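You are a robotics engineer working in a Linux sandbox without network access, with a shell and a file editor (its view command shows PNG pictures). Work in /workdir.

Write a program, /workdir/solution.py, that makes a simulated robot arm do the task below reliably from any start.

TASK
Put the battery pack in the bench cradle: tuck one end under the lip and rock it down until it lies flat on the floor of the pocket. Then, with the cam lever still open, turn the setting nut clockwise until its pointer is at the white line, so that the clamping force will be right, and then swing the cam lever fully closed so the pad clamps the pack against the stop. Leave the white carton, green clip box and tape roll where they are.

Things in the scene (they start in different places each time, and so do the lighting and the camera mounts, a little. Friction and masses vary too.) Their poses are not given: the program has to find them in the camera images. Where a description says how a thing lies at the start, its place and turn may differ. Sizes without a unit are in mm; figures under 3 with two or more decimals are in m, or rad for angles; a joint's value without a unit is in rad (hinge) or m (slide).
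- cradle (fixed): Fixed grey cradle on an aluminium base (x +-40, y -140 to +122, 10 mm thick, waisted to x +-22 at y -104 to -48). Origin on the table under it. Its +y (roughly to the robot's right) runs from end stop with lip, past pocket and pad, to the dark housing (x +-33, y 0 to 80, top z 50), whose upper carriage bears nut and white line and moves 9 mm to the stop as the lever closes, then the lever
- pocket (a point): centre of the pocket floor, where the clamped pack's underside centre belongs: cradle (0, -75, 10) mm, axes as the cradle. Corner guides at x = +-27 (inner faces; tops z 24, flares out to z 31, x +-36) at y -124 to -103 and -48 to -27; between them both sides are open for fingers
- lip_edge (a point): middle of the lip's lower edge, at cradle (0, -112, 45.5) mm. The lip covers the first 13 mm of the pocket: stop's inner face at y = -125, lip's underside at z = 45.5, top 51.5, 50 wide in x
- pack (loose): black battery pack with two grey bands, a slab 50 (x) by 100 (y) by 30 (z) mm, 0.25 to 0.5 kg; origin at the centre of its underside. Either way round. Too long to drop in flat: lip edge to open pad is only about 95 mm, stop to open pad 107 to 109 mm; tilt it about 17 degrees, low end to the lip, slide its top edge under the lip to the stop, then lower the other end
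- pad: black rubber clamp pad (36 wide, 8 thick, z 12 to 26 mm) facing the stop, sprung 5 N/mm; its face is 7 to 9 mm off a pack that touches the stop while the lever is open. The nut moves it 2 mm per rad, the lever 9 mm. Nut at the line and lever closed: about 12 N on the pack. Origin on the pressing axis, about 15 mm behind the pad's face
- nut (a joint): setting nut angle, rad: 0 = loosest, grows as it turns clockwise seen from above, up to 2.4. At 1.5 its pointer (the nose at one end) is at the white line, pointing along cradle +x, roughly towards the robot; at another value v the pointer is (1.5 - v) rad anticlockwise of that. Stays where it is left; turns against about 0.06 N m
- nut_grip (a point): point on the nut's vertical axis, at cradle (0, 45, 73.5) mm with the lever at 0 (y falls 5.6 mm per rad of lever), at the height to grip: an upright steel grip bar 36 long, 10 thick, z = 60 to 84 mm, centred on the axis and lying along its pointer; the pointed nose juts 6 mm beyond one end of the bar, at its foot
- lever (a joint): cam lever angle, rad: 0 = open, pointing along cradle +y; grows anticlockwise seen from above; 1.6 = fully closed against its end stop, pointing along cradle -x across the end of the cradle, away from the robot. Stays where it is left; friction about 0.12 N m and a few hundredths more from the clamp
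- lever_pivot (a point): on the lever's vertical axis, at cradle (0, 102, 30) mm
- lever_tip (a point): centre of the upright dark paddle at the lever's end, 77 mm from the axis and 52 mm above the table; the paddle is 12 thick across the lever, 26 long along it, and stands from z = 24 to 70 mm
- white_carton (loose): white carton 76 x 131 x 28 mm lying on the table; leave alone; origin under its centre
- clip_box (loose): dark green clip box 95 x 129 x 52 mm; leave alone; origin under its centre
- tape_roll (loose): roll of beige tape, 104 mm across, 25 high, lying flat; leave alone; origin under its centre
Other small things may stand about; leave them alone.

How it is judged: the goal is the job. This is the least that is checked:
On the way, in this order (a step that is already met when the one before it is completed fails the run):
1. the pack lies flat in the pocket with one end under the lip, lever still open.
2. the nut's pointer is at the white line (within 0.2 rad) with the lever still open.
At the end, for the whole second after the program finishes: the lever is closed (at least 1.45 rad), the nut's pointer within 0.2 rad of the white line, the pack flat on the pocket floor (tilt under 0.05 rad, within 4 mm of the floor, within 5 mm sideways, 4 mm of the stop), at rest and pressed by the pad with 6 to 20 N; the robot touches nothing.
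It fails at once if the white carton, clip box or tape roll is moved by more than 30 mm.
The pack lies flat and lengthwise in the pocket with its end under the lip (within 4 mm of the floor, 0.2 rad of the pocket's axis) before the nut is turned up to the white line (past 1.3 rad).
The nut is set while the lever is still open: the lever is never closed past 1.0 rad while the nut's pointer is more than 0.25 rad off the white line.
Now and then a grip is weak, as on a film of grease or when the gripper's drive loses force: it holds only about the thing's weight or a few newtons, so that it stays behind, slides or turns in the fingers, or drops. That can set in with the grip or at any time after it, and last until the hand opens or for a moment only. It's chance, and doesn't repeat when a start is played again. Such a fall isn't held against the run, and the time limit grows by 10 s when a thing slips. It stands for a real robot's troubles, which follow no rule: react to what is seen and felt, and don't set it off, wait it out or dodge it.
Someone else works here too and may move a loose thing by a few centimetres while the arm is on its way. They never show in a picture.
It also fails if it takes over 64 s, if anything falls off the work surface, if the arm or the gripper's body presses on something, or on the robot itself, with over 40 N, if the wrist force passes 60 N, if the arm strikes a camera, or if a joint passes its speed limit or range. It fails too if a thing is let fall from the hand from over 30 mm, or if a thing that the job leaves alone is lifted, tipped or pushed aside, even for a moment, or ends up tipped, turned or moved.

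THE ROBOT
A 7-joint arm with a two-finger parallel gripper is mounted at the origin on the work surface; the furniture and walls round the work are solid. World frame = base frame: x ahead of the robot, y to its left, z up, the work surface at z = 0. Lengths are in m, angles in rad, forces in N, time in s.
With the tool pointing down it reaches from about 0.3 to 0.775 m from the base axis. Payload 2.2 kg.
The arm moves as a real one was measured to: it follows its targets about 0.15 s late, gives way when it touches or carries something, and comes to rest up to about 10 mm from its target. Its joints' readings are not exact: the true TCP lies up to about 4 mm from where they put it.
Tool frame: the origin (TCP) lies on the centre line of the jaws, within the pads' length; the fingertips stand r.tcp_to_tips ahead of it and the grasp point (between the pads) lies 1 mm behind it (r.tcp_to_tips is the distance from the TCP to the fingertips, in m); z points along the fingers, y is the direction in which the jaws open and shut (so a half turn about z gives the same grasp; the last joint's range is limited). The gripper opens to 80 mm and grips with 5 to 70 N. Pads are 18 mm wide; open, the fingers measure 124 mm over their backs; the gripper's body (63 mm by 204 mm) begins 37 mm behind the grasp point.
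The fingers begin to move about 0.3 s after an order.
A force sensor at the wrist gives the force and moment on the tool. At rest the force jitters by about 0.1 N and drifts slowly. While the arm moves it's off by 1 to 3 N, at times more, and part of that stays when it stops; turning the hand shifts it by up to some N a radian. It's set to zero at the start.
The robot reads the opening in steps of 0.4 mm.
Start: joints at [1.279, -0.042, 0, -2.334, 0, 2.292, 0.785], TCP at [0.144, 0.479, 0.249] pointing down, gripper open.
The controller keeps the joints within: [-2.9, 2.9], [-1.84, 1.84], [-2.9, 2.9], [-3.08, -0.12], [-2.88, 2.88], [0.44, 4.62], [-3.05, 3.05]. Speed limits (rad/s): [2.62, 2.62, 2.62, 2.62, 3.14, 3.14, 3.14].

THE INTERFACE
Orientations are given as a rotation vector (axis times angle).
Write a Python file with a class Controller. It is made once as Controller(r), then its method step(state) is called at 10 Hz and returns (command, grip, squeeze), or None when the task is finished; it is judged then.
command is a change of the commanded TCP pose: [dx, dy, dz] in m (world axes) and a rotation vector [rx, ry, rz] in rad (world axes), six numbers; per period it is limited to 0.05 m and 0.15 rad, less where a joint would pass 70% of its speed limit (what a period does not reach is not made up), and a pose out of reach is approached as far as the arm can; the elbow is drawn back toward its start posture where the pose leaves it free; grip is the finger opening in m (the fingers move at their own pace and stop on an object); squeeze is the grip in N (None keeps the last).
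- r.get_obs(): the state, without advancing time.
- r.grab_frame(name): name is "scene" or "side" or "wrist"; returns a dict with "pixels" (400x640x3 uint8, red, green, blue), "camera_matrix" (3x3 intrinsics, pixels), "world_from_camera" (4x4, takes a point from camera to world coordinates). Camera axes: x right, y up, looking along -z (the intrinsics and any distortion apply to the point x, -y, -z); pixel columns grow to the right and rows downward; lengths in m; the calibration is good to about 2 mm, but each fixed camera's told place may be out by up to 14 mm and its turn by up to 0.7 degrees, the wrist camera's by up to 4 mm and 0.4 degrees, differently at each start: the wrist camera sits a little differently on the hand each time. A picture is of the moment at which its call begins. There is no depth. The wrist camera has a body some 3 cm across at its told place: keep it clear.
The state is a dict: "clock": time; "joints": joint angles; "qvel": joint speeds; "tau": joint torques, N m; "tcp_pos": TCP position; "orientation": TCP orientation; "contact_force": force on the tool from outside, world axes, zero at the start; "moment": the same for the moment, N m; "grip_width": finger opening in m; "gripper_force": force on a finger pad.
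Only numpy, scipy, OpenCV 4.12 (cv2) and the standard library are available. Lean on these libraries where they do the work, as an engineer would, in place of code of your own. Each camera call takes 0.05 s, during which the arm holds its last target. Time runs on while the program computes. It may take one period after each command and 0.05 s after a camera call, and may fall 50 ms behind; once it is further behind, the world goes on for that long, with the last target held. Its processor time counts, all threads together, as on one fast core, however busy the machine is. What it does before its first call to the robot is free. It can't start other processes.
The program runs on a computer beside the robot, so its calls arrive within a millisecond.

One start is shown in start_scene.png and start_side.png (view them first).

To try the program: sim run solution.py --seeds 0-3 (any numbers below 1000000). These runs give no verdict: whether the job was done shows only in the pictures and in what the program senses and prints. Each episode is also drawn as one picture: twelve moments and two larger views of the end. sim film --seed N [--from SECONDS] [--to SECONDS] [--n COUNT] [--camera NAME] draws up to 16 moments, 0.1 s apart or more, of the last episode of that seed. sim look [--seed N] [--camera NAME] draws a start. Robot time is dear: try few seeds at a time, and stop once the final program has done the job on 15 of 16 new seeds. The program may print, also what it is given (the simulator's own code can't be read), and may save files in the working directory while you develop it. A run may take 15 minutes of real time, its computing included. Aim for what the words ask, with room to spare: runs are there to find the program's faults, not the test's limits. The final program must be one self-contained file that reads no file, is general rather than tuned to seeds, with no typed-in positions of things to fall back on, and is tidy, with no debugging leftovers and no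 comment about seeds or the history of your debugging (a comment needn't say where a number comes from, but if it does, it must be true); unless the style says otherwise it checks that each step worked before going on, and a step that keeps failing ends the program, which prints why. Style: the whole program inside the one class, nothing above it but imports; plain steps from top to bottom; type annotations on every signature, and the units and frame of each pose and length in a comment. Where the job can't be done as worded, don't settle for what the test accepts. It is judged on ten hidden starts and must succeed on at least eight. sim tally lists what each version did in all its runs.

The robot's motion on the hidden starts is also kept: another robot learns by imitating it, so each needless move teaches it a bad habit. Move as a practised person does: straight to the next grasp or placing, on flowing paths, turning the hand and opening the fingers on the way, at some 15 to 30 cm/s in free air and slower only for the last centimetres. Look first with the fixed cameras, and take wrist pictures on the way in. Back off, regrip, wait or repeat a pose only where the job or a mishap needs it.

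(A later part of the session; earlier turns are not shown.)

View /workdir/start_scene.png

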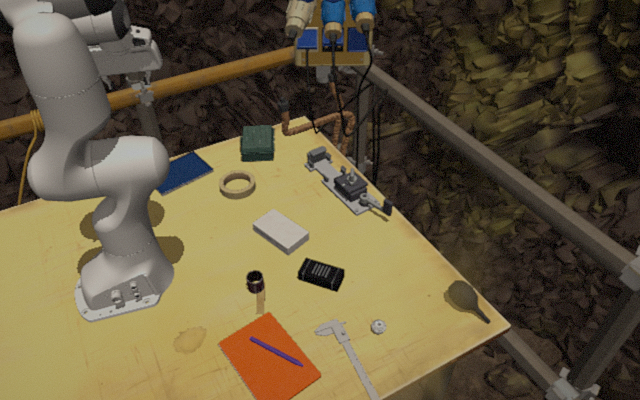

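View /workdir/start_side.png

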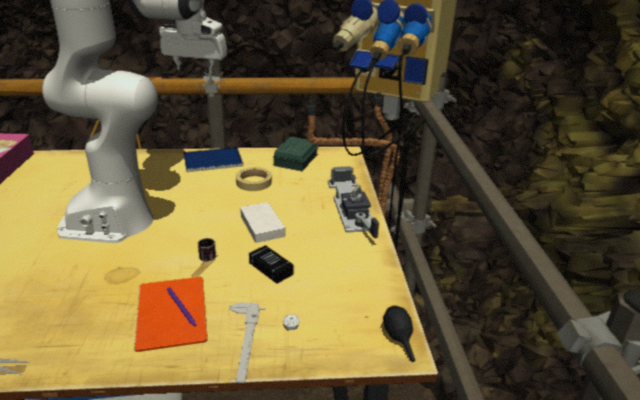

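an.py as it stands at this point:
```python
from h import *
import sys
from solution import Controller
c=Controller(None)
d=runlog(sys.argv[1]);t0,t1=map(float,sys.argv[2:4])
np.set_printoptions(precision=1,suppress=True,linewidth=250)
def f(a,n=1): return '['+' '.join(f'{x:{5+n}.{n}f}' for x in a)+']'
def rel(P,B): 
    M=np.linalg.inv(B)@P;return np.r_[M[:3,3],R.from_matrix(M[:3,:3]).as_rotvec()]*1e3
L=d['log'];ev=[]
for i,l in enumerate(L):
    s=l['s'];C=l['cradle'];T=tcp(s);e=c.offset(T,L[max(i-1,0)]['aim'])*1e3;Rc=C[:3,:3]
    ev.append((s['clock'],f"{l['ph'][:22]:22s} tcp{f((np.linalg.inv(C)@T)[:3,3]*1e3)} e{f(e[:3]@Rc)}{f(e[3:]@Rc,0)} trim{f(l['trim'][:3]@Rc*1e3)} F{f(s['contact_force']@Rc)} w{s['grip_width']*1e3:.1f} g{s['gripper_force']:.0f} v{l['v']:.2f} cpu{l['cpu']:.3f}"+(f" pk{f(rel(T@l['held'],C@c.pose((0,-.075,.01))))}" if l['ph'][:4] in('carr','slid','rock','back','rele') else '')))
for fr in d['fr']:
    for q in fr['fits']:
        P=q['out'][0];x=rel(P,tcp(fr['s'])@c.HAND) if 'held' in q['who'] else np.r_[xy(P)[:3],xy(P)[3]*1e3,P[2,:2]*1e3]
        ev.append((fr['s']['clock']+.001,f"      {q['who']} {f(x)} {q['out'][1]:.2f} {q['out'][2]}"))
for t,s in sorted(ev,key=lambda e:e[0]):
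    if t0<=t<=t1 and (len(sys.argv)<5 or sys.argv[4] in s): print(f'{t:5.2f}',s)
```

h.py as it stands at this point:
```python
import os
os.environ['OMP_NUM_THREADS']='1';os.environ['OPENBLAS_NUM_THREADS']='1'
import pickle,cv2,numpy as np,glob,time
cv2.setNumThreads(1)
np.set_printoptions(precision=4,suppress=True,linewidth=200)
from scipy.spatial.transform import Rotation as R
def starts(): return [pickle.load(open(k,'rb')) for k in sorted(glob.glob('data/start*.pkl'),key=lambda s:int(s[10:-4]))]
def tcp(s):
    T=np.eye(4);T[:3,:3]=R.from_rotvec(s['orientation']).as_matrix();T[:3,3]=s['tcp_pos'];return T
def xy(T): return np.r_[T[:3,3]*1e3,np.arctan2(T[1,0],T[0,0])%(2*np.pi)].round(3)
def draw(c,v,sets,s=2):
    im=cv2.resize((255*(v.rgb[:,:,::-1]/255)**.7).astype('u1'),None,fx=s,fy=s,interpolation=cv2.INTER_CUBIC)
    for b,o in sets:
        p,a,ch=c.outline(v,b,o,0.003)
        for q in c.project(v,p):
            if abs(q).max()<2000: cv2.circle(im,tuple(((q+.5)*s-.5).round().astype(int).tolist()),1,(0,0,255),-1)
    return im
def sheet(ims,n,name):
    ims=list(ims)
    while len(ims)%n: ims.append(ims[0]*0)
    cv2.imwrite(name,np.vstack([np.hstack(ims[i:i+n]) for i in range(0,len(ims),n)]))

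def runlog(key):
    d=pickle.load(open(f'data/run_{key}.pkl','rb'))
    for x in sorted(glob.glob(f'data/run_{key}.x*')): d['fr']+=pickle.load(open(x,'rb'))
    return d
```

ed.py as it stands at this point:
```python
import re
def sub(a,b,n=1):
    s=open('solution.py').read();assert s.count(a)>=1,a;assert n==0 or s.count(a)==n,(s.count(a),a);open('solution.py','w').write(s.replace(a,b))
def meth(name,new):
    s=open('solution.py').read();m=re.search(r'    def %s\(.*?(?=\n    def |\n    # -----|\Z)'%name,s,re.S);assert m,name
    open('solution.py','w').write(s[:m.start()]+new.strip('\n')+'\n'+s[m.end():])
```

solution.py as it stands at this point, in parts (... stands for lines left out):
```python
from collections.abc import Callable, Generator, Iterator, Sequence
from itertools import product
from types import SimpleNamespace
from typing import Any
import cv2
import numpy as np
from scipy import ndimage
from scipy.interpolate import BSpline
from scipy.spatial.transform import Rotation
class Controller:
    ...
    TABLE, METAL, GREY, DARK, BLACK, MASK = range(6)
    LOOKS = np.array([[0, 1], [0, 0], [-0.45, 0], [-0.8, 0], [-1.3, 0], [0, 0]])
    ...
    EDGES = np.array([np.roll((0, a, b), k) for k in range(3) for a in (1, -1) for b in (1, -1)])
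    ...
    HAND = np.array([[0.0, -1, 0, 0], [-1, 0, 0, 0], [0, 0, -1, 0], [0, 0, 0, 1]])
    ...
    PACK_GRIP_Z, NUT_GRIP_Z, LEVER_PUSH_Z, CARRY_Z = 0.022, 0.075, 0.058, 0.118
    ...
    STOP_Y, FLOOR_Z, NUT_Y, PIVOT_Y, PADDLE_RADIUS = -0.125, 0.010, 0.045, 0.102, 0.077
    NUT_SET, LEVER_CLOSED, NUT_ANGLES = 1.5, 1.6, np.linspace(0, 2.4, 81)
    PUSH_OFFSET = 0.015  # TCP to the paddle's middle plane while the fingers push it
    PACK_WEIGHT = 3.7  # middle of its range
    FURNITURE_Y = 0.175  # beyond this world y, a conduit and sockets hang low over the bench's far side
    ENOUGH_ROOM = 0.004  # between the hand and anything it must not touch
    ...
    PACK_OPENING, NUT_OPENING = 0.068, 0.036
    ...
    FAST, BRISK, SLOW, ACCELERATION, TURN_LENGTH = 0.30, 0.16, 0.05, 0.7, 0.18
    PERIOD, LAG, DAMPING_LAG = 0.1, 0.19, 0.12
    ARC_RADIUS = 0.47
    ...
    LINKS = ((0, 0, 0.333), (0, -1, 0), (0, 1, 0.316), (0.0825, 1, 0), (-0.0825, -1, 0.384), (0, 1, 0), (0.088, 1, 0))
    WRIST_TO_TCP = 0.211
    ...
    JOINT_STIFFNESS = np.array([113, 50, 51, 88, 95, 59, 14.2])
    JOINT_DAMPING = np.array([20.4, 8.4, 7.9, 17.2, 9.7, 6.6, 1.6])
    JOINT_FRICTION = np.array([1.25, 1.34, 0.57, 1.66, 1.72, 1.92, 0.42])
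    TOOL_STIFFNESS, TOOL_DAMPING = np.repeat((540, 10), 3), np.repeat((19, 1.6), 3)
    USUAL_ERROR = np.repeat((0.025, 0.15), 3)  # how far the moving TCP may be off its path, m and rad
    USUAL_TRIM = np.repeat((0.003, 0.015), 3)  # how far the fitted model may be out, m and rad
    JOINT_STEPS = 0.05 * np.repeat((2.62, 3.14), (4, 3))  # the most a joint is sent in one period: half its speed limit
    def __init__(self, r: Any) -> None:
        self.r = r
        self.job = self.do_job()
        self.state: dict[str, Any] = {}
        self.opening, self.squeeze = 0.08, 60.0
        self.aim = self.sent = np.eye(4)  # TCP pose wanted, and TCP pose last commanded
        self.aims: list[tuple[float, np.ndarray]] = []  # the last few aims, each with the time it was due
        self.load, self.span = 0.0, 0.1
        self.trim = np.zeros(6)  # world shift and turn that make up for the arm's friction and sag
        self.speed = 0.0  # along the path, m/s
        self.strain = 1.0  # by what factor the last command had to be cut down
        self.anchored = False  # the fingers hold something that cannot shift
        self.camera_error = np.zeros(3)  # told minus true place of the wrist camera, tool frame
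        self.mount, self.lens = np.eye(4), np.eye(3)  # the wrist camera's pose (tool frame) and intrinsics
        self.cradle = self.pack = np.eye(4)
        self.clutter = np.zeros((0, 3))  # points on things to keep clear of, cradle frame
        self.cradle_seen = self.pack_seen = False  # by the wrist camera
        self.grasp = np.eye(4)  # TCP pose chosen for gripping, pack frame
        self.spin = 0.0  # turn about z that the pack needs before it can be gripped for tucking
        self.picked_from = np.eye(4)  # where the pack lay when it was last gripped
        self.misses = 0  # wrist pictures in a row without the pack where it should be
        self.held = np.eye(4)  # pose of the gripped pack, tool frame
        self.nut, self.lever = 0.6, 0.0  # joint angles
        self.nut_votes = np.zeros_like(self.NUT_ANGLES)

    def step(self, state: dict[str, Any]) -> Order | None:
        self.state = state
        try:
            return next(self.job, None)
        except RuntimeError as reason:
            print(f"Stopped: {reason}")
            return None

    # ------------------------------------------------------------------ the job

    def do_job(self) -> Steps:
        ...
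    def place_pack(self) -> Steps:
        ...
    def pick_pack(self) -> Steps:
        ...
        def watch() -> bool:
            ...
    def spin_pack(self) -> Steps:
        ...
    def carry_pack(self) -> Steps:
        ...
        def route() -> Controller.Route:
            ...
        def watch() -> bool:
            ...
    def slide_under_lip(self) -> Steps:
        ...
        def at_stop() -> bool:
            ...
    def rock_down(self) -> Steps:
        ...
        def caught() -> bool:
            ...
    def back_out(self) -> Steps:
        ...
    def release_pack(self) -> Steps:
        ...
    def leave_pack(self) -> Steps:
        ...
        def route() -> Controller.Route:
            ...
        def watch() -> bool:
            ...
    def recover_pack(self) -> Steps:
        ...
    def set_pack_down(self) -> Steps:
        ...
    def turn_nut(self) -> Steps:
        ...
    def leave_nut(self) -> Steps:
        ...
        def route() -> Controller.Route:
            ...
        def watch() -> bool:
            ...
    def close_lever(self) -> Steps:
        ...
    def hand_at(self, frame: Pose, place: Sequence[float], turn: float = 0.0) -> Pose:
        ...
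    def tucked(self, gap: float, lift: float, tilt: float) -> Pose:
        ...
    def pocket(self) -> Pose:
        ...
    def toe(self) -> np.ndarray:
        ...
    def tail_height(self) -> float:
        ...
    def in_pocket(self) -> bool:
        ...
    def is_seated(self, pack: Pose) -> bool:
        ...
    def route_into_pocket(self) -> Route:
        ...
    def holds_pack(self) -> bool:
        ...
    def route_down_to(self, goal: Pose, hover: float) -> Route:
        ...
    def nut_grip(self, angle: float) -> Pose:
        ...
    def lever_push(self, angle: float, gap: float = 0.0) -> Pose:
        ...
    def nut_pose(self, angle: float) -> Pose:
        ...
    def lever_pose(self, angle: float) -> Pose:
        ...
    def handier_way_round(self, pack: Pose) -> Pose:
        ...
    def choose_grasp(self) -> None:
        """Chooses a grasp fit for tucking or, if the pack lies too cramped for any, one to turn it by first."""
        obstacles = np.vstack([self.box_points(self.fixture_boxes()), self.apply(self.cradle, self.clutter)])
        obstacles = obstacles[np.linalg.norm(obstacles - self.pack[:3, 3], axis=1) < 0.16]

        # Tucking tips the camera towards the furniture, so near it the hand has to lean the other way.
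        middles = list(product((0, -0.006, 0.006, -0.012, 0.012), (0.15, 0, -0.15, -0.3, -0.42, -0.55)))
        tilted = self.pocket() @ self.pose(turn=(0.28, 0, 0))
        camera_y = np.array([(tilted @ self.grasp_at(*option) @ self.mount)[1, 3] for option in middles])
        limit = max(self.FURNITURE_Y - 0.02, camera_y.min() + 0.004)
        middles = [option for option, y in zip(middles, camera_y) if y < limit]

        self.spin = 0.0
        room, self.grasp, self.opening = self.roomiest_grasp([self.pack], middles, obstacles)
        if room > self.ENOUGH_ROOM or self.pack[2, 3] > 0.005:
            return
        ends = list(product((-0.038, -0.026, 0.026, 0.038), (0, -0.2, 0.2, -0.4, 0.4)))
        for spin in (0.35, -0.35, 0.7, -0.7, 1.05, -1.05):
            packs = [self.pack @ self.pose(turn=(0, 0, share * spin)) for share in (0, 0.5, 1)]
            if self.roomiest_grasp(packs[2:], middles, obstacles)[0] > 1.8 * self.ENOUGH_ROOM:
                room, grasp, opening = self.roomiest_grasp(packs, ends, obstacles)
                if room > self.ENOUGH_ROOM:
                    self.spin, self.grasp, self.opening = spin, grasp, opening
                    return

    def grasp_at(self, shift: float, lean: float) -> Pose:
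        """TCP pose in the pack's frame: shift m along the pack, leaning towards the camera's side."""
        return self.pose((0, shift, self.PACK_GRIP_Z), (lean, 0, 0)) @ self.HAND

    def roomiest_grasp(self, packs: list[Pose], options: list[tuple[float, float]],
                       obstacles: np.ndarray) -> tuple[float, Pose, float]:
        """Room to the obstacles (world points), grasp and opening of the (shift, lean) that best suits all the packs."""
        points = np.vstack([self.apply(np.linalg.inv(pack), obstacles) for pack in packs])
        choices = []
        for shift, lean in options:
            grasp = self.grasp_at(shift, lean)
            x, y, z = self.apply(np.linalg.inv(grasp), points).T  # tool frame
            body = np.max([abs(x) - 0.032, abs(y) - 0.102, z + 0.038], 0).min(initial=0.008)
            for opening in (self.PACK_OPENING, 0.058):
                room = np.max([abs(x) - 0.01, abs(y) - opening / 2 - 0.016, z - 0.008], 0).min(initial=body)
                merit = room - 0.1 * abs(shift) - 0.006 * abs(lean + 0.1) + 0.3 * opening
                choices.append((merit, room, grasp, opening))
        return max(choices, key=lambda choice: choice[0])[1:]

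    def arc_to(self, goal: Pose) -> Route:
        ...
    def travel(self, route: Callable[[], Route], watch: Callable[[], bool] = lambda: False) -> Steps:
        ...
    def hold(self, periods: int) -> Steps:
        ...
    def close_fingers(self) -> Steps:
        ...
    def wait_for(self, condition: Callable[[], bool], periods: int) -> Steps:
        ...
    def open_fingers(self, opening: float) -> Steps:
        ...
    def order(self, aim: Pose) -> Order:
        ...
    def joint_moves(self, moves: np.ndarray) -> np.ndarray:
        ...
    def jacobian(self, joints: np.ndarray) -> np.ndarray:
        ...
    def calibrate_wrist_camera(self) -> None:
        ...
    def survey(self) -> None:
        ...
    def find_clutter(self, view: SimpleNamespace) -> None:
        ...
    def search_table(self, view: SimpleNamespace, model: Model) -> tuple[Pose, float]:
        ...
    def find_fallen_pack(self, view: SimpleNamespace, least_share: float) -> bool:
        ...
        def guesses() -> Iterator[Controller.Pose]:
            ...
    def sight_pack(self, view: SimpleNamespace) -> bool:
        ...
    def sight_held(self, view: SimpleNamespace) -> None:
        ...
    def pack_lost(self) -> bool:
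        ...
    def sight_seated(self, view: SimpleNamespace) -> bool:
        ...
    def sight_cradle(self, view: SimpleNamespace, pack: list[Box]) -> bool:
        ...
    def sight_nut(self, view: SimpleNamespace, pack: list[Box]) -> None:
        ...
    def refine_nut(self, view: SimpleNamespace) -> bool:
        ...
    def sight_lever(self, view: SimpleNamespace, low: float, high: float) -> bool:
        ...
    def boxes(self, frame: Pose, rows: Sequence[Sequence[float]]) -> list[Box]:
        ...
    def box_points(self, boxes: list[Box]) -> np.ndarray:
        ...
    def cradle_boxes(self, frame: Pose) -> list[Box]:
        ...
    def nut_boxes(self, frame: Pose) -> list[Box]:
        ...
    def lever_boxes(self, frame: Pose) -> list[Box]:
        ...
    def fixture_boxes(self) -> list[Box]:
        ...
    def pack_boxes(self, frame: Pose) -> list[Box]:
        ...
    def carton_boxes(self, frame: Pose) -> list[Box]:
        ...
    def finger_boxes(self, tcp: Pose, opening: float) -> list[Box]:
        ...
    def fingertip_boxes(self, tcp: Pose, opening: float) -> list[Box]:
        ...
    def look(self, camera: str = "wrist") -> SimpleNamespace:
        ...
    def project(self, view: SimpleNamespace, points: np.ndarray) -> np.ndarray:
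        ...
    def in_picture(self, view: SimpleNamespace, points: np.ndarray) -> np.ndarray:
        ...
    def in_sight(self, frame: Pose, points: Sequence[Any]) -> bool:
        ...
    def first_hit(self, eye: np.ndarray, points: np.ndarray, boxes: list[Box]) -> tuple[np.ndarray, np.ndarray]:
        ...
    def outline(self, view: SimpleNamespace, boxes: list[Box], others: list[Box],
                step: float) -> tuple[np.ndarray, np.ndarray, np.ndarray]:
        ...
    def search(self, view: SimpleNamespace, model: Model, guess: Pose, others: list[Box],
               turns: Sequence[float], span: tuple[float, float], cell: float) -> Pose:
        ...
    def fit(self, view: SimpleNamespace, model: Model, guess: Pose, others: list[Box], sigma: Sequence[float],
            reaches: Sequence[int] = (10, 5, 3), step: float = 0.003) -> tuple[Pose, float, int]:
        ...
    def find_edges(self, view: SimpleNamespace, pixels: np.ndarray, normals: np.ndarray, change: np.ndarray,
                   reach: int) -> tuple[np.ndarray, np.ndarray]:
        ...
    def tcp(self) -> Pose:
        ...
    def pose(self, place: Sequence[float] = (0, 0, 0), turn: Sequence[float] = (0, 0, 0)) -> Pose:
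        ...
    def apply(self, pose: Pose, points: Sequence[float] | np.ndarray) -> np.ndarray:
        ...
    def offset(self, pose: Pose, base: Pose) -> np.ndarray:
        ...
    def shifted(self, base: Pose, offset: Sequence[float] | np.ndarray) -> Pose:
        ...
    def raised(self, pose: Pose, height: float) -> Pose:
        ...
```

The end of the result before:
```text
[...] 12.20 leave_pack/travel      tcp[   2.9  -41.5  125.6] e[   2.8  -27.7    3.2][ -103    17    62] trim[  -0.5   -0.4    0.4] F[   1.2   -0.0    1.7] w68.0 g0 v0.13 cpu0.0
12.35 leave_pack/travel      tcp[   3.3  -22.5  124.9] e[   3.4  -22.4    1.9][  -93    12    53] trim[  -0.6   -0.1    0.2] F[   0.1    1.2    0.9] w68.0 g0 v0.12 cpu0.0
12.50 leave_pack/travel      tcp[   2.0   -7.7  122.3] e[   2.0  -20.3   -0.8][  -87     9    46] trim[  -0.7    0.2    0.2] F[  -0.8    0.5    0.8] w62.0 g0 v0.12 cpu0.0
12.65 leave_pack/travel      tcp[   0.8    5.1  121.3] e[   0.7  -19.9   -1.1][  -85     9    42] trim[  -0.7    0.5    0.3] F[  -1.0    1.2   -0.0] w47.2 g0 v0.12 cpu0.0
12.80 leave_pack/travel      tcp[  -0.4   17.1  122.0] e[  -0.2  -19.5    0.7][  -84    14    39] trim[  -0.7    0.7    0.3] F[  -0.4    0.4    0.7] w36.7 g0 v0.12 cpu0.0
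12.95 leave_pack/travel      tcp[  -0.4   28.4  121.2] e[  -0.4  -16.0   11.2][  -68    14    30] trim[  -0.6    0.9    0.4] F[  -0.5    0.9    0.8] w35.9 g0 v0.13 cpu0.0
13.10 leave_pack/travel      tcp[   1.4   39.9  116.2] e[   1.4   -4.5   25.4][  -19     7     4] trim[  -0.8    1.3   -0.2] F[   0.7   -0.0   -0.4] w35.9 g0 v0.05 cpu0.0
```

```bash
cd /workdir && python3 an.py 11489 13.3 17.3 | cut -c1-170 | grep -v sight_cradle; cat > t15.py <<'E'
from h import *
from solution import Controller
c=Controller(None);L=runlog(11489)['log']
for l in L:
    if 4.3<l['s']['clock']<5.2:
        c.cradle=l['cradle'];c.lever=l['lever'];P=c.box_points(c.lever_boxes(c.lever_pose(c.lever))[1:]);x,y,z=c.apply(np.linalg.inv(tcp(l['s'])),P).T
        b=np.max([abs(x) - 0.032, abs(y) - 0.102, z + 0.038], 0);f=np.max([abs(x) - 0.01, abs(y) - 0.034 - 0.022, z - 0.008], 0)
        print('%.2f'%l['s']['clock'],c.lever,b.min(),np.c_[x,y,z][b.argmin()],f.min(),np.c_[x,y,z][f.argmin()])
E
python3 t15.py; sim film --seed 23 --from 4.3 --to 5.2 --n 6 --camera side
```

```text
13.40 leave_pack/travel      tcp[   1.7   45.0   85.2] e[   1.7    0.5    8.9][   -3    -4    -7] trim[  -1.5    1.1   -1.3] F[   0.7    0.4   -0.9] w35.9 g0 v0.03 cpu0.0
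13.55 turn_nut/close_fingers tcp[   0.3   44.5   75.2] e[   0.3    0.0    0.2][   -4    -6    -5] trim[  -1.6    1.1   -0.6] F[  -1.0    0.6   -0.2] w35.9 g0 v0.00 cpu0.0
13.65 turn_nut/close_fingers tcp[  -0.3   44.1   72.3] e[  -0.3   -0.3   -2.7][   -4    -5    -4] trim[  -1.5    1.1    0.3] F[  -0.5    0.6   -1.2] w35.9 g0 v0.00 cpu0.0
13.75 turn_nut/close_fingers tcp[  -0.5   44.0   72.0] e[  -0.5   -0.4   -3.0][   -2    -4    -1] trim[  -1.4    1.2    1.0] F[  -0.2    0.3   -0.4] w35.9 g0 v0.00 cpu0.0
13.85 turn_nut/close_fingers tcp[  -0.8   43.8   72.5] e[  -0.8   -0.7   -2.5][   -2    -3    -0] trim[  -1.2    1.4    1.6] F[  -0.4    0.2   -0.4] w35.9 g0 v0.00 cpu0.0
13.95 turn_nut/close_fingers tcp[  -1.3   43.9   74.1] e[  -1.3   -0.6   -0.9][   -2     1    -0] trim[  -0.9    1.6    1.8] F[  -0.0    0.6    0.5] w29.9 g0 v0.00 cpu0.0
14.05 turn_nut/close_fingers tcp[  -1.3   44.4   75.6] e[  -1.3   -0.0    0.6][   -1     3    -1] trim[  -0.5    1.6    1.7] F[   0.1   -0.1    0.3] w20.4 g0 v0.00 cpu0.0
14.15 turn_nut/close_fingers tcp[  -0.3   44.9   76.0] e[  -0.3    0.5    1.0][   -0     2    -1] trim[   0.4    0.9    2.7] F[   9.9   -6.9   11.1] w10.6 g6 v0.00 cpu0.0
14.25 turn_nut/travel        tcp[   0.4   44.6   76.1] e[   0.4    0.1    1.1][    1     1     0] trim[   0.4    0.9    2.6] F[  -3.3    0.1   -3.2] w9.8 g30 v0.07 cpu0.0
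14.35 turn_nut/travel        tcp[   0.4   44.6   76.1] e[   0.4    0.1    1.1][    2     1    39] trim[   0.3    0.8    2.4] F[  -3.1   -0.1   -3.2] w9.8 g30 v0.14 cpu0.0
14.45 turn_nut/travel        tcp[   0.3   44.6   76.1] e[   0.3    0.1    1.1][    3     1    98] trim[   0.3    0.7    2.2] F[  -1.1   -0.6   -0.7] w9.8 g30 v0.21 cpu0.0
14.55 turn_nut/travel        tcp[   0.3   44.6   76.0] e[   0.3    0.1    1.0][    3     1   162] trim[   0.3    0.7    2.0] F[   2.2    0.3    4.9] w9.8 g30 v0.23 cpu0.0
14.65 turn_nut/travel        tcp[   0.3   44.5   76.0] e[   0.3    0.1    1.0][    3     1   199] trim[   0.3    0.6    1.9] F[   3.9    0.9    7.5] w9.8 g30 v0.23 cpu0.0
14.75 turn_nut/travel        tcp[   0.3   44.4   76.1] e[   0.3    0.0    1.1][    4     1   215] trim[   0.3    0.6    1.8] F[   3.7    0.9    3.5] w9.8 g30 v0.23 cpu0.0
14.85 turn_nut/travel        tcp[   0.5   44.4   76.1] e[   0.5   -0.1    1.1][    5     1   222] trim[   0.2    0.5    1.6] F[  -0.2    0.6    2.2] w9.8 g30 v0.23 cpu0.0
14.95 turn_nut/travel        tcp[   0.5   44.3   76.1] e[   0.5   -0.1    1.1][    5     0   224] trim[   0.2    0.5    1.5] F[   2.2    1.3    4.8] w9.8 g30 v0.23 cpu0.0
15.05 turn_nut/travel        tcp[   0.5   44.2   76.0] e[   0.5   -0.2    1.0][    4     0   225] trim[   0.2    0.5    1.4] F[   3.5    2.4    4.6] w9.8 g30 v0.23 cpu0.0
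15.15 turn_nut/travel        tcp[   0.5   44.2   76.1] e[   0.5   -0.3    1.1][    4     0   225] trim[   0.2    0.4    1.3] F[   3.9    1.5    5.3] w9.8 g30 v0.20 cpu0.0
15.25 turn_nut/travel        tcp[   0.6   44.1   76.1] e[   0.6   -0.4    1.1][    5     1   211] trim[   0.2    0.4    1.2] F[   2.2    1.4    2.1] w9.8 g30 v0.13 cpu0.0
15.35 turn_nut/travel        tcp[   0.7   44.0   76.2] e[   0.7   -0.5    1.2][    5     1   166] trim[   0.2    0.4    1.2] F[  -0.0    1.5   -1.6] w9.8 g30 v0.09 cpu0.0
15.45 turn_nut/travel        tcp[   0.7   43.9   76.2] e[   0.7   -0.5    1.2][    5     1   122] trim[   0.2    0.4    1.1] F[   1.6    1.9    0.6] w9.8 g30 v0.06 cpu0.0
15.55 turn_nut/travel        tcp[   0.7   43.9   76.2] e[   0.7   -0.6    1.2][    4     1    88] trim[   0.2    0.4    1.1] F[   0.6    0.7    0.7] w9.8 g30 v0.04 cpu0.0
15.65 turn_nut/travel        tcp[   0.7   43.8   76.2] e[   0.7   -0.6    1.2][    3     1    63] trim[   0.2    0.4    1.1] F[   0.6    1.4    0.2] w9.8 g30 v0.03 cpu0.0
15.75 turn_nut/open_fingers/ tcp[   0.7   43.8   76.2] e[   0.7   -0.6    1.2][    3     1    43] trim[   0.2    0.4    1.1] F[   0.9    1.8    1.1] w9.8 g30 v0.00 cpu0.0
15.85 turn_nut/open_fingers/ tcp[   0.7   43.8   76.2] e[   0.7   -0.6    1.2][    3     1    19] trim[   0.2    0.4    1.1] F[   0.4    1.3    0.4] w9.8 g30 v0.00 cpu0.0
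15.95 turn_nut/open_fingers/ tcp[   0.7   43.9   76.1] e[   0.7   -0.6    1.1][    2     1     7] trim[   0.2    0.4    1.1] F[   0.8    0.5    0.4] w9.8 g30 v0.00 cpu0.0
16.05 turn_nut/open_fingers/ tcp[   0.7   43.9   76.2] e[   0.7   -0.6    1.2][    1     1     3] trim[   0.2    0.4    1.1] F[   0.3    0.8    0.1] w9.8 g30 v0.00 cpu0.0
16.15 leave_nut/travel       tcp[   0.8   43.9   76.0] e[   0.8   -0.5    1.0][    2     1     1] trim[   0.1    0.4    0.9] F[   0.4    2.3   -0.2] w16.3 g0 v0.07 cpu0.0
16.25 leave_nut/travel       tcp[   1.0   44.0   75.7] e[   1.0   -0.5   -6.3][    2     0     1] trim[   0.0    0.4    0.8] F[   0.9    2.6   -0.4] w25.7 g0 v0.14 cpu0.0
16.35 leave_nut/travel       tcp[   1.0   43.9   76.2] e[   1.0   -0.5  -19.8][    2    -1     1] trim[  -0.0    0.4    0.7] F[   0.4    1.8   -1.0] w34.0 g0 v0.16 cpu0.0
16.45 leave_nut/travel       tcp[   1.1   43.6   81.3] e[   1.1   -1.0  -30.7][    1    -4    -1] trim[  -0.1    0.4    0.8] F[   0.8    1.9   -1.3] w35.9 g0 v0.16 cpu0.0
16.55 leave_nut/travel       tcp[  -0.1   42.9   93.8] e[  -1.8  -12.6  -28.4][    0    -5    -8] trim[  -0.1    0.4    0.8] F[   0.2    2.3   -1.3] w35.9 g0 v0.17 cpu0.0
16.55       refine_nut [ 453.0   -6.4   -0.3 2933.0    0.0    0.0] 1.00 20
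16.70 leave_nut/travel       tcp[  -0.7   46.6  118.1] e[  -6.4  -33.7   -8.5][   -3     1   -18] trim[  -0.0    0.5    0.8] F[  -0.1    0.8    0.2] w35.9 g0 v0.20 cpu0.0
16.70       refine_nut [ 452.8   -6.4   -0.3 2940.0    0.0    0.0] 1.00 16
16.85 leave_nut/travel       tcp[   4.5   67.4  129.5] e[  -6.2  -41.8    2.6][   -5     4   -25] trim[  -0.0    0.6    0.6] F[  -0.3    1.2    0.6] w35.9 g0 v0.23 cpu0.0
16.85       refine_nut [ 452.9   -5.8   -0.6 2998.0    0.0    0.0] 0.88 28
17.00 leave_nut/travel       tcp[  11.6   98.4  129.6] e[  -4.7  -43.5    8.2][   -3    -2   -32] trim[  -0.1    0.6    0.5] F[   1.1    1.5    0.0] w35.9 g0 v0.25 cpu0.0
17.10 leave_nut/travel       tcp[  15.5  119.8  127.2] e[  -4.4  -43.3   18.2][   -2    -2   -29] trim[  -0.1    0.6    0.4] F[   1.0    2.1    0.7] w35.9 g0 v0.20 cpu0.0
17.20 leave_nut/travel       tcp[  20.6  144.7  121.8] e[  -1.3  -30.0   28.5][   -3     4   -22] trim[  -0.1    0.6    0.4] F[   1.1    3.6    1.4] w35.9 g0 v0.13 cpu0.0
17.30 leave_nut/travel       tcp[  25.0  165.1  110.9] e[   2.3  -14.0   29.9][   -5     7   -17] trim[  -0.6    0.5    0.0] F[   1.2    2.3    0.6] w35.9 g0 v0.09 cpu0.0
4.35 0.10037232844761047 0.03926262319220624 [-0.0192 -0.0706  0.0013] 0.00802752612880036 [-0.0105 -0.064   0.0064]
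4.50 0.10037232844761047 0.021322215670349885 [-0.0105 -0.0712 -0.0167] 0.008498892363799297 [-0.0139 -0.0645  0.0082]
4.65 0.10037232844761047 0.007290725728758156 [-0.0029 -0.0716 -0.0307] 0.009027574815024801 [-0.0063 -0.065  -0.0058]
4.75 0.10037232844761047 -0.00022485366387890032 [ 0.0019 -0.0715 -0.0382] 0.008982696357293145 [ 0.0105 -0.065  -0.033 ]
4.85 0.10037232844761047 -0.004442171425826182 [ 0.0055 -0.0726 -0.0424] 0.010133252644250794 [ 0.0141 -0.0661 -0.0372]
4.95 0.10037232844761047 -0.007422775716899192 [ 0.0089 -0.0725 -0.0454] 0.010027997429131956 [ 0.0175 -0.066  -0.0401]
5.05 0.10037232844761047 -0.0108297204740306 [ 0.0108 -0.0713 -0.0488] 0.008731701793256545 [ 0.0074 -0.0647 -0.0239]
5.15 0.10037232844761047 -0.012893670590994909 [ 0.0116 -0.0708 -0.0509] 0.008261104527442047 [ 0.0083 -0.0643 -0.026 ]
picture: /workdir/pics/part_3_23.png
```

```bash
cd /workdir && cat > t16.py <<'E'
from h import *
from solution import Controller
class Fake:
    def __init__(s,d): s.d=d
    def get_obs(s): return s.d['s']
    def grab_frame(s,n): return s.d[n]
class C(Controller):
    def roomiest_grasp(s,*a):
        o=super().roomiest_grasp(*a);s.rooms.append(float(round(o[0]*1e3,1)));return o
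S=starts();c=C(Fake(S[23]));c.rooms=[];c.calibrate_wrist_camera();c.survey()
l=[l for l in runlog(11489)['log'] if l['s']['clock']>4][0];c.pack,c.cradle,c.lever=l['pack'],l['cradle'],l['lever'];c.choose_grasp();print(c.rooms,c.spin,xy(np.linalg.inv(c.pack)@c.lever_pose(c.lever)@c.pose((0,.077,0))))
rng=np.random.default_rng(0);n=sp=bad=0
for i,d in enumerate(S):
    c=C(Fake(d));c.rooms=[];c.calibrate_wrist_camera();c.survey();P=c.pack
    for k in range(20):
        a=rng.uniform(0,6.3);r=rng.uniform(.015,.035);c.pack=c.handier_way_round(c.shifted(P,np.array([r*np.cos(a),r*np.sin(a),0,0,0,rng.uniform(-.2,.2)])));c.rooms=[];c.choose_grasp()
        n+=1;sp+=c.spin!=0
        if c.spin==0 and c.rooms[0]<4: bad+=1;print(i,c.rooms,xy(np.linalg.inv(c.pack)@c.lever_pose(c.lever)@c.pose((0,.077,0))))
print(n,sp,bad)
E
python3 t16.py
```

```text
[-11.9, 2.1, -23.7, 8.0, -2.9, -18.8, 8.0, -2.9, -10.4] 0.0 [80.717 16.625  0.329  1.001]
10 [-5.6, 8.0, 0.0, 3.5, 8.0, 0.0, 8.0, 2.3, 8.0, 0.0, 8.0, 2.3] [89.061  0.404  0.     0.025]
10 [-6.8, -1.0, 7.3, 2.1, 8.0, -4.5, 7.8, 4.0, 8.0, -4.5, 8.0, 4.0] [70.489 19.897  0.     0.166]
18 [-3.7, 4.0, 2.9, 5.6, 8.0, -4.5, -0.7, 8.0, -4.5] [-99.979  22.456   0.      0.282]
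22 [-10.7, 2.1, -19.7, 8.0, -1.9, -7.7, 8.0, -1.9, 0.6] [76.38  16.521  0.     1.197]
22 [-18.9, -7.3, -9.5, 8.0, -4.7, 0.6, 8.0, -10.0, 3.9] [71.037 33.737  0.     1.204]
23 [-10.1, 8.0, -2.2, -23.4, 8.0, -2.2, -8.8, 8.0, -2.2, 3.9] [100.925  16.381   0.      1.105]
23 [-16.0, 0.1, -23.5, 8.0, -5.9, -7.0, 8.0, -5.9, 2.2] [93.401 26.784  0.     1.198]
23 [-14.9, 0.3, -23.4, 8.0, -5.0, -11.0, 8.0, -5.0, -2.4] [88.354 24.169  0.     1.15 ]
480 51 8
```

```bash
cd /workdir && cat > e13.py <<'E'
from ed import *
s=open('solution.py').read()
a=s.index("        self.spin = 0.0\n        room, self.grasp");b=s.index("    def roomiest_grasp")
s=s[:a]+'''        self.spin = 0.0
        room, self.grasp, self.opening = self.roomiest_grasp([self.pack], middles, obstacles)
        ends = list(product((-0.038, -0.026, 0.026, 0.038), (0, -0.25, 0.25, -0.5, 0.5), (0.004,)))
        for spin in (0.35, -0.35, 0.7, -0.7, 1.05, -1.05):
            if room > self.ENOUGH_ROOM or self.pack[2, 3] > 0.005:
                break
            packs = [self.pack @ self.pose(turn=(0, 0, share * spin)) for share in (0, 0.5, 1)]
            room_after = self.roomiest_grasp(packs[2:], middles, obstacles)[0] - 0.003
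            if room_after > room + 0.002:
                room_during, grasp, opening = self.roomiest_grasp(packs, ends, obstacles)
                if room_during > room + 0.002:
                    room, self.spin, self.grasp, self.opening = min(room_during, room_after), spin, grasp, opening

    def grasp_at(self, shift: float, lean: float, rise: float) -> Pose:
        """TCP pose in the pack's frame: shift m along it, leaning to the camera's side, rise m higher than usual."""
        return self.pose((0, shift, self.PACK_GRIP_Z + rise), (lean, 0, 0)) @ self.HAND

'''+s[b:]
open('solution.py','w').write(s)
sub("(0.15, 0, -0.15, -0.3, -0.42, -0.55)))","(0.15, 0, -0.15, -0.3, -0.42, -0.55), (0, 0.003)))")
sub("options: list[tuple[float, float]]","options: list[tuple[float, float, float]]")
sub("""        for shift, lean in options:
            grasp = self.grasp_at(shift, lean)""","""        for shift, lean, rise in options:
            grasp = self.grasp_at(shift, lean, rise)""")
sub("- 0.006 * abs(lean + 0.1) +","- 0.006 * abs(lean + 0.1) - 0.6 * rise +")
sub("of the (shift, lean) that best","of the option that best")
sub("abs(y) - opening / 2 - 0.016, z - 0.008]","abs(y) - opening / 2 - np.interp(z, (-0.02, 0), (0.022, 0.016)), z - 0.008]")
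sub("""                room = np.max([abs(x) - 0.01, abs(y) - opening / 2 - np.interp(z, (-0.02, 0), (0.022, 0.016)), z - 0.008], 0).min(initial=body)""",
"""                room = np.max([abs(x) - 0.01, abs(y) - opening / 2 - finger_depth, z - 0.008], 0).min(initial=body)""")
sub("""            for opening in (self.PACK_OPENING, 0.058):""","""            finger_depth = np.interp(z, (-0.02, 0), (0.022, 0.016))
            for opening in (self.PACK_OPENING, 0.058):""")
E
python3 e13.py; python3 t16.py;  python3 t6.py | grep shift | cut -c1-150
```

```text
[-9.4, 4.6, 4.8, -21.5, 8.0, 3.6, -18.8, 8.0, 3.6, -10.4] 0.35 [80.717 16.625  0.329  1.001]
1 [3.3, 4.2, 7.9, 8.0, 8.0, 8.0, 8.0] [-117.445    7.103    0.       5.708]
10 [3.3, 8.0, -7.0, 8.0, 3.3, 8.0, 6.9] [57.857 -8.645  0.     6.159]
10 [3.7, 8.0, -4.5, 8.0, 8.0, 8.0, 8.0] [ 86.625 -15.371   0.      6.166]
22 [3.1, 8.0, -11.9, 8.0, -13.7, 8.0, 2.3] [89.111 -7.87   0.     0.832]
480 50 4
0 2037 [599.823 -57.281   0.      3.179] shift 0.000 lean -0.15 op 0.068 spin 0.00 [8.0] [0.6143 0.1162] 0.21 0.012
1 10118 [576.439 -15.914   0.      2.97 ] shift 0.000 lean -0.15 op 0.068 spin 0.00 [8.0] [0.6267 0.1508] 0.22 0.008
2 16741 [ 561.121 -148.143    0.       3.314] shift 0.000 lean -0.15 op 0.068 spin 0.00 [8.0] [0.5522 0.0257] 0.22 0.011
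3 2890 [459.638 -15.551   0.      2.939] shift 0.000 lean -0.15 op 0.068 spin 0.00 [8.0] [0.5151 0.1495] 0.22 0.009
4 7829 [459.798  39.9     0.      3.054] shift 0.012 lean -0.52 op 0.068 spin 0.00 [8.0] [0.4918 0.1632] 0.22 0.003
5 16718 [554.212   5.292   0.      3.099] shift 0.000 lean -0.41 op 0.068 spin 0.00 [8.0] [0.5816 0.1543] 0.22 0.005
6 7670 [ 572.108 -151.311    0.       2.975] shift 0.000 lean -0.15 op 0.068 spin 0.00 [8.0] [0.6215 0.0156] 0.22 0.013
7 18961 [568.608 -49.434   0.      3.019] shift 0.000 lean -0.15 op 0.068 spin 0.00 [8.0] [0.6106 0.1195] 0.22 0.012
8 16161 [574.463 -65.325   0.      2.993] shift 0.000 lean -0.15 op 0.068 spin 0.00 [8.0] [0.6209 0.1025] 0.22 0.011
9 11247 [578.239 -22.897   0.      3.251] shift 0.000 lean -0.15 op 0.068 spin 0.00 [8.0] [0.5803 0.1512] 0.22 0.008
10 17045 [ 457.495 -137.287    0.       2.954] shift 0.026 lean 0.00 op 0.068 spin 0.35 [2.7, 8.0, 7.2] [0.5077 0.0148] 0.21 0.026
11 13159 [ 597.608 -113.966    0.       3.258] shift 0.000 lean -0.15 op 0.068 spin 0.00 [8.0] [0.5984 0.0601] 0.21 0.011
12 11932 [474.702  11.879   0.      3.008] shift 0.006 lean -0.41 op 0.068 spin 0.00 [8.0] [0.5148 0.1521] 0.21 0.004
13 2267 [597.364 -40.328   0.      3.036] shift 0.000 lean -0.15 op 0.068 spin 0.00 [8.0] [0.6365 0.1293] 0.21 0.011
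14 412 [585.546  19.945   0.      3.286] shift 0.006 lean -0.52 op 0.068 spin 0.00 [8.0] [0.5874 0.153 ] 0.22 0.003
15 24130 [519.576 -19.531   0.      2.944] shift 0.000 lean -0.15 op 0.068 spin 0.00 [8.0] [0.5741 0.1458] 0.22 0.009
16 9225 [601.496 -98.081   0.      3.093] shift 0.000 lean -0.15 op 0.068 spin 0.00 [8.0] [0.6309 0.0735] 0.22 0.012
17 3945 [467.654 -42.756   0.      3.067] shift 0.000 lean -0.15 op 0.068 spin 0.00 [8.0] [0.5014 0.128 ] 0.22 0.011
18 97 [542.008 -42.664   0.      2.964] shift 0.012 lean -0.15 op 0.068 spin 0.00 [8.0] [0.5913 0.1124] 0.22 0.013
19 4504 [582.823 -97.316   0.      2.961] shift 0.000 lean -0.15 op 0.068 spin 0.00 [8.0] [0.6346 0.0689] 0.22 0.012
20 15483 [593.108 -50.608   0.      3.144] shift 0.000 lean -0.15 op 0.068 spin 0.00 [8.0] [0.6137 0.1223] 0.21 0.011
21 8769 [592.455 -47.556   0.      2.978] shift -0.012 lean 0.00 op 0.068 spin 0.00 [8.0] [0.6449 0.1406] 0.21 0.011
22 26511 [440.204   8.149   0.      3.2  ] shift 0.038 lean -0.48 op 0.068 spin 0.35 [0.0, 8.0, 8.0] [0.4549 0.1161] 0.33 0.012
23 11489 [459.308  46.261   0.      2.978] shift 0.012 lean -0.52 op 0.068 spin 0.00 [6.5] [0.5005 0.1668] 0.21 0.003
```

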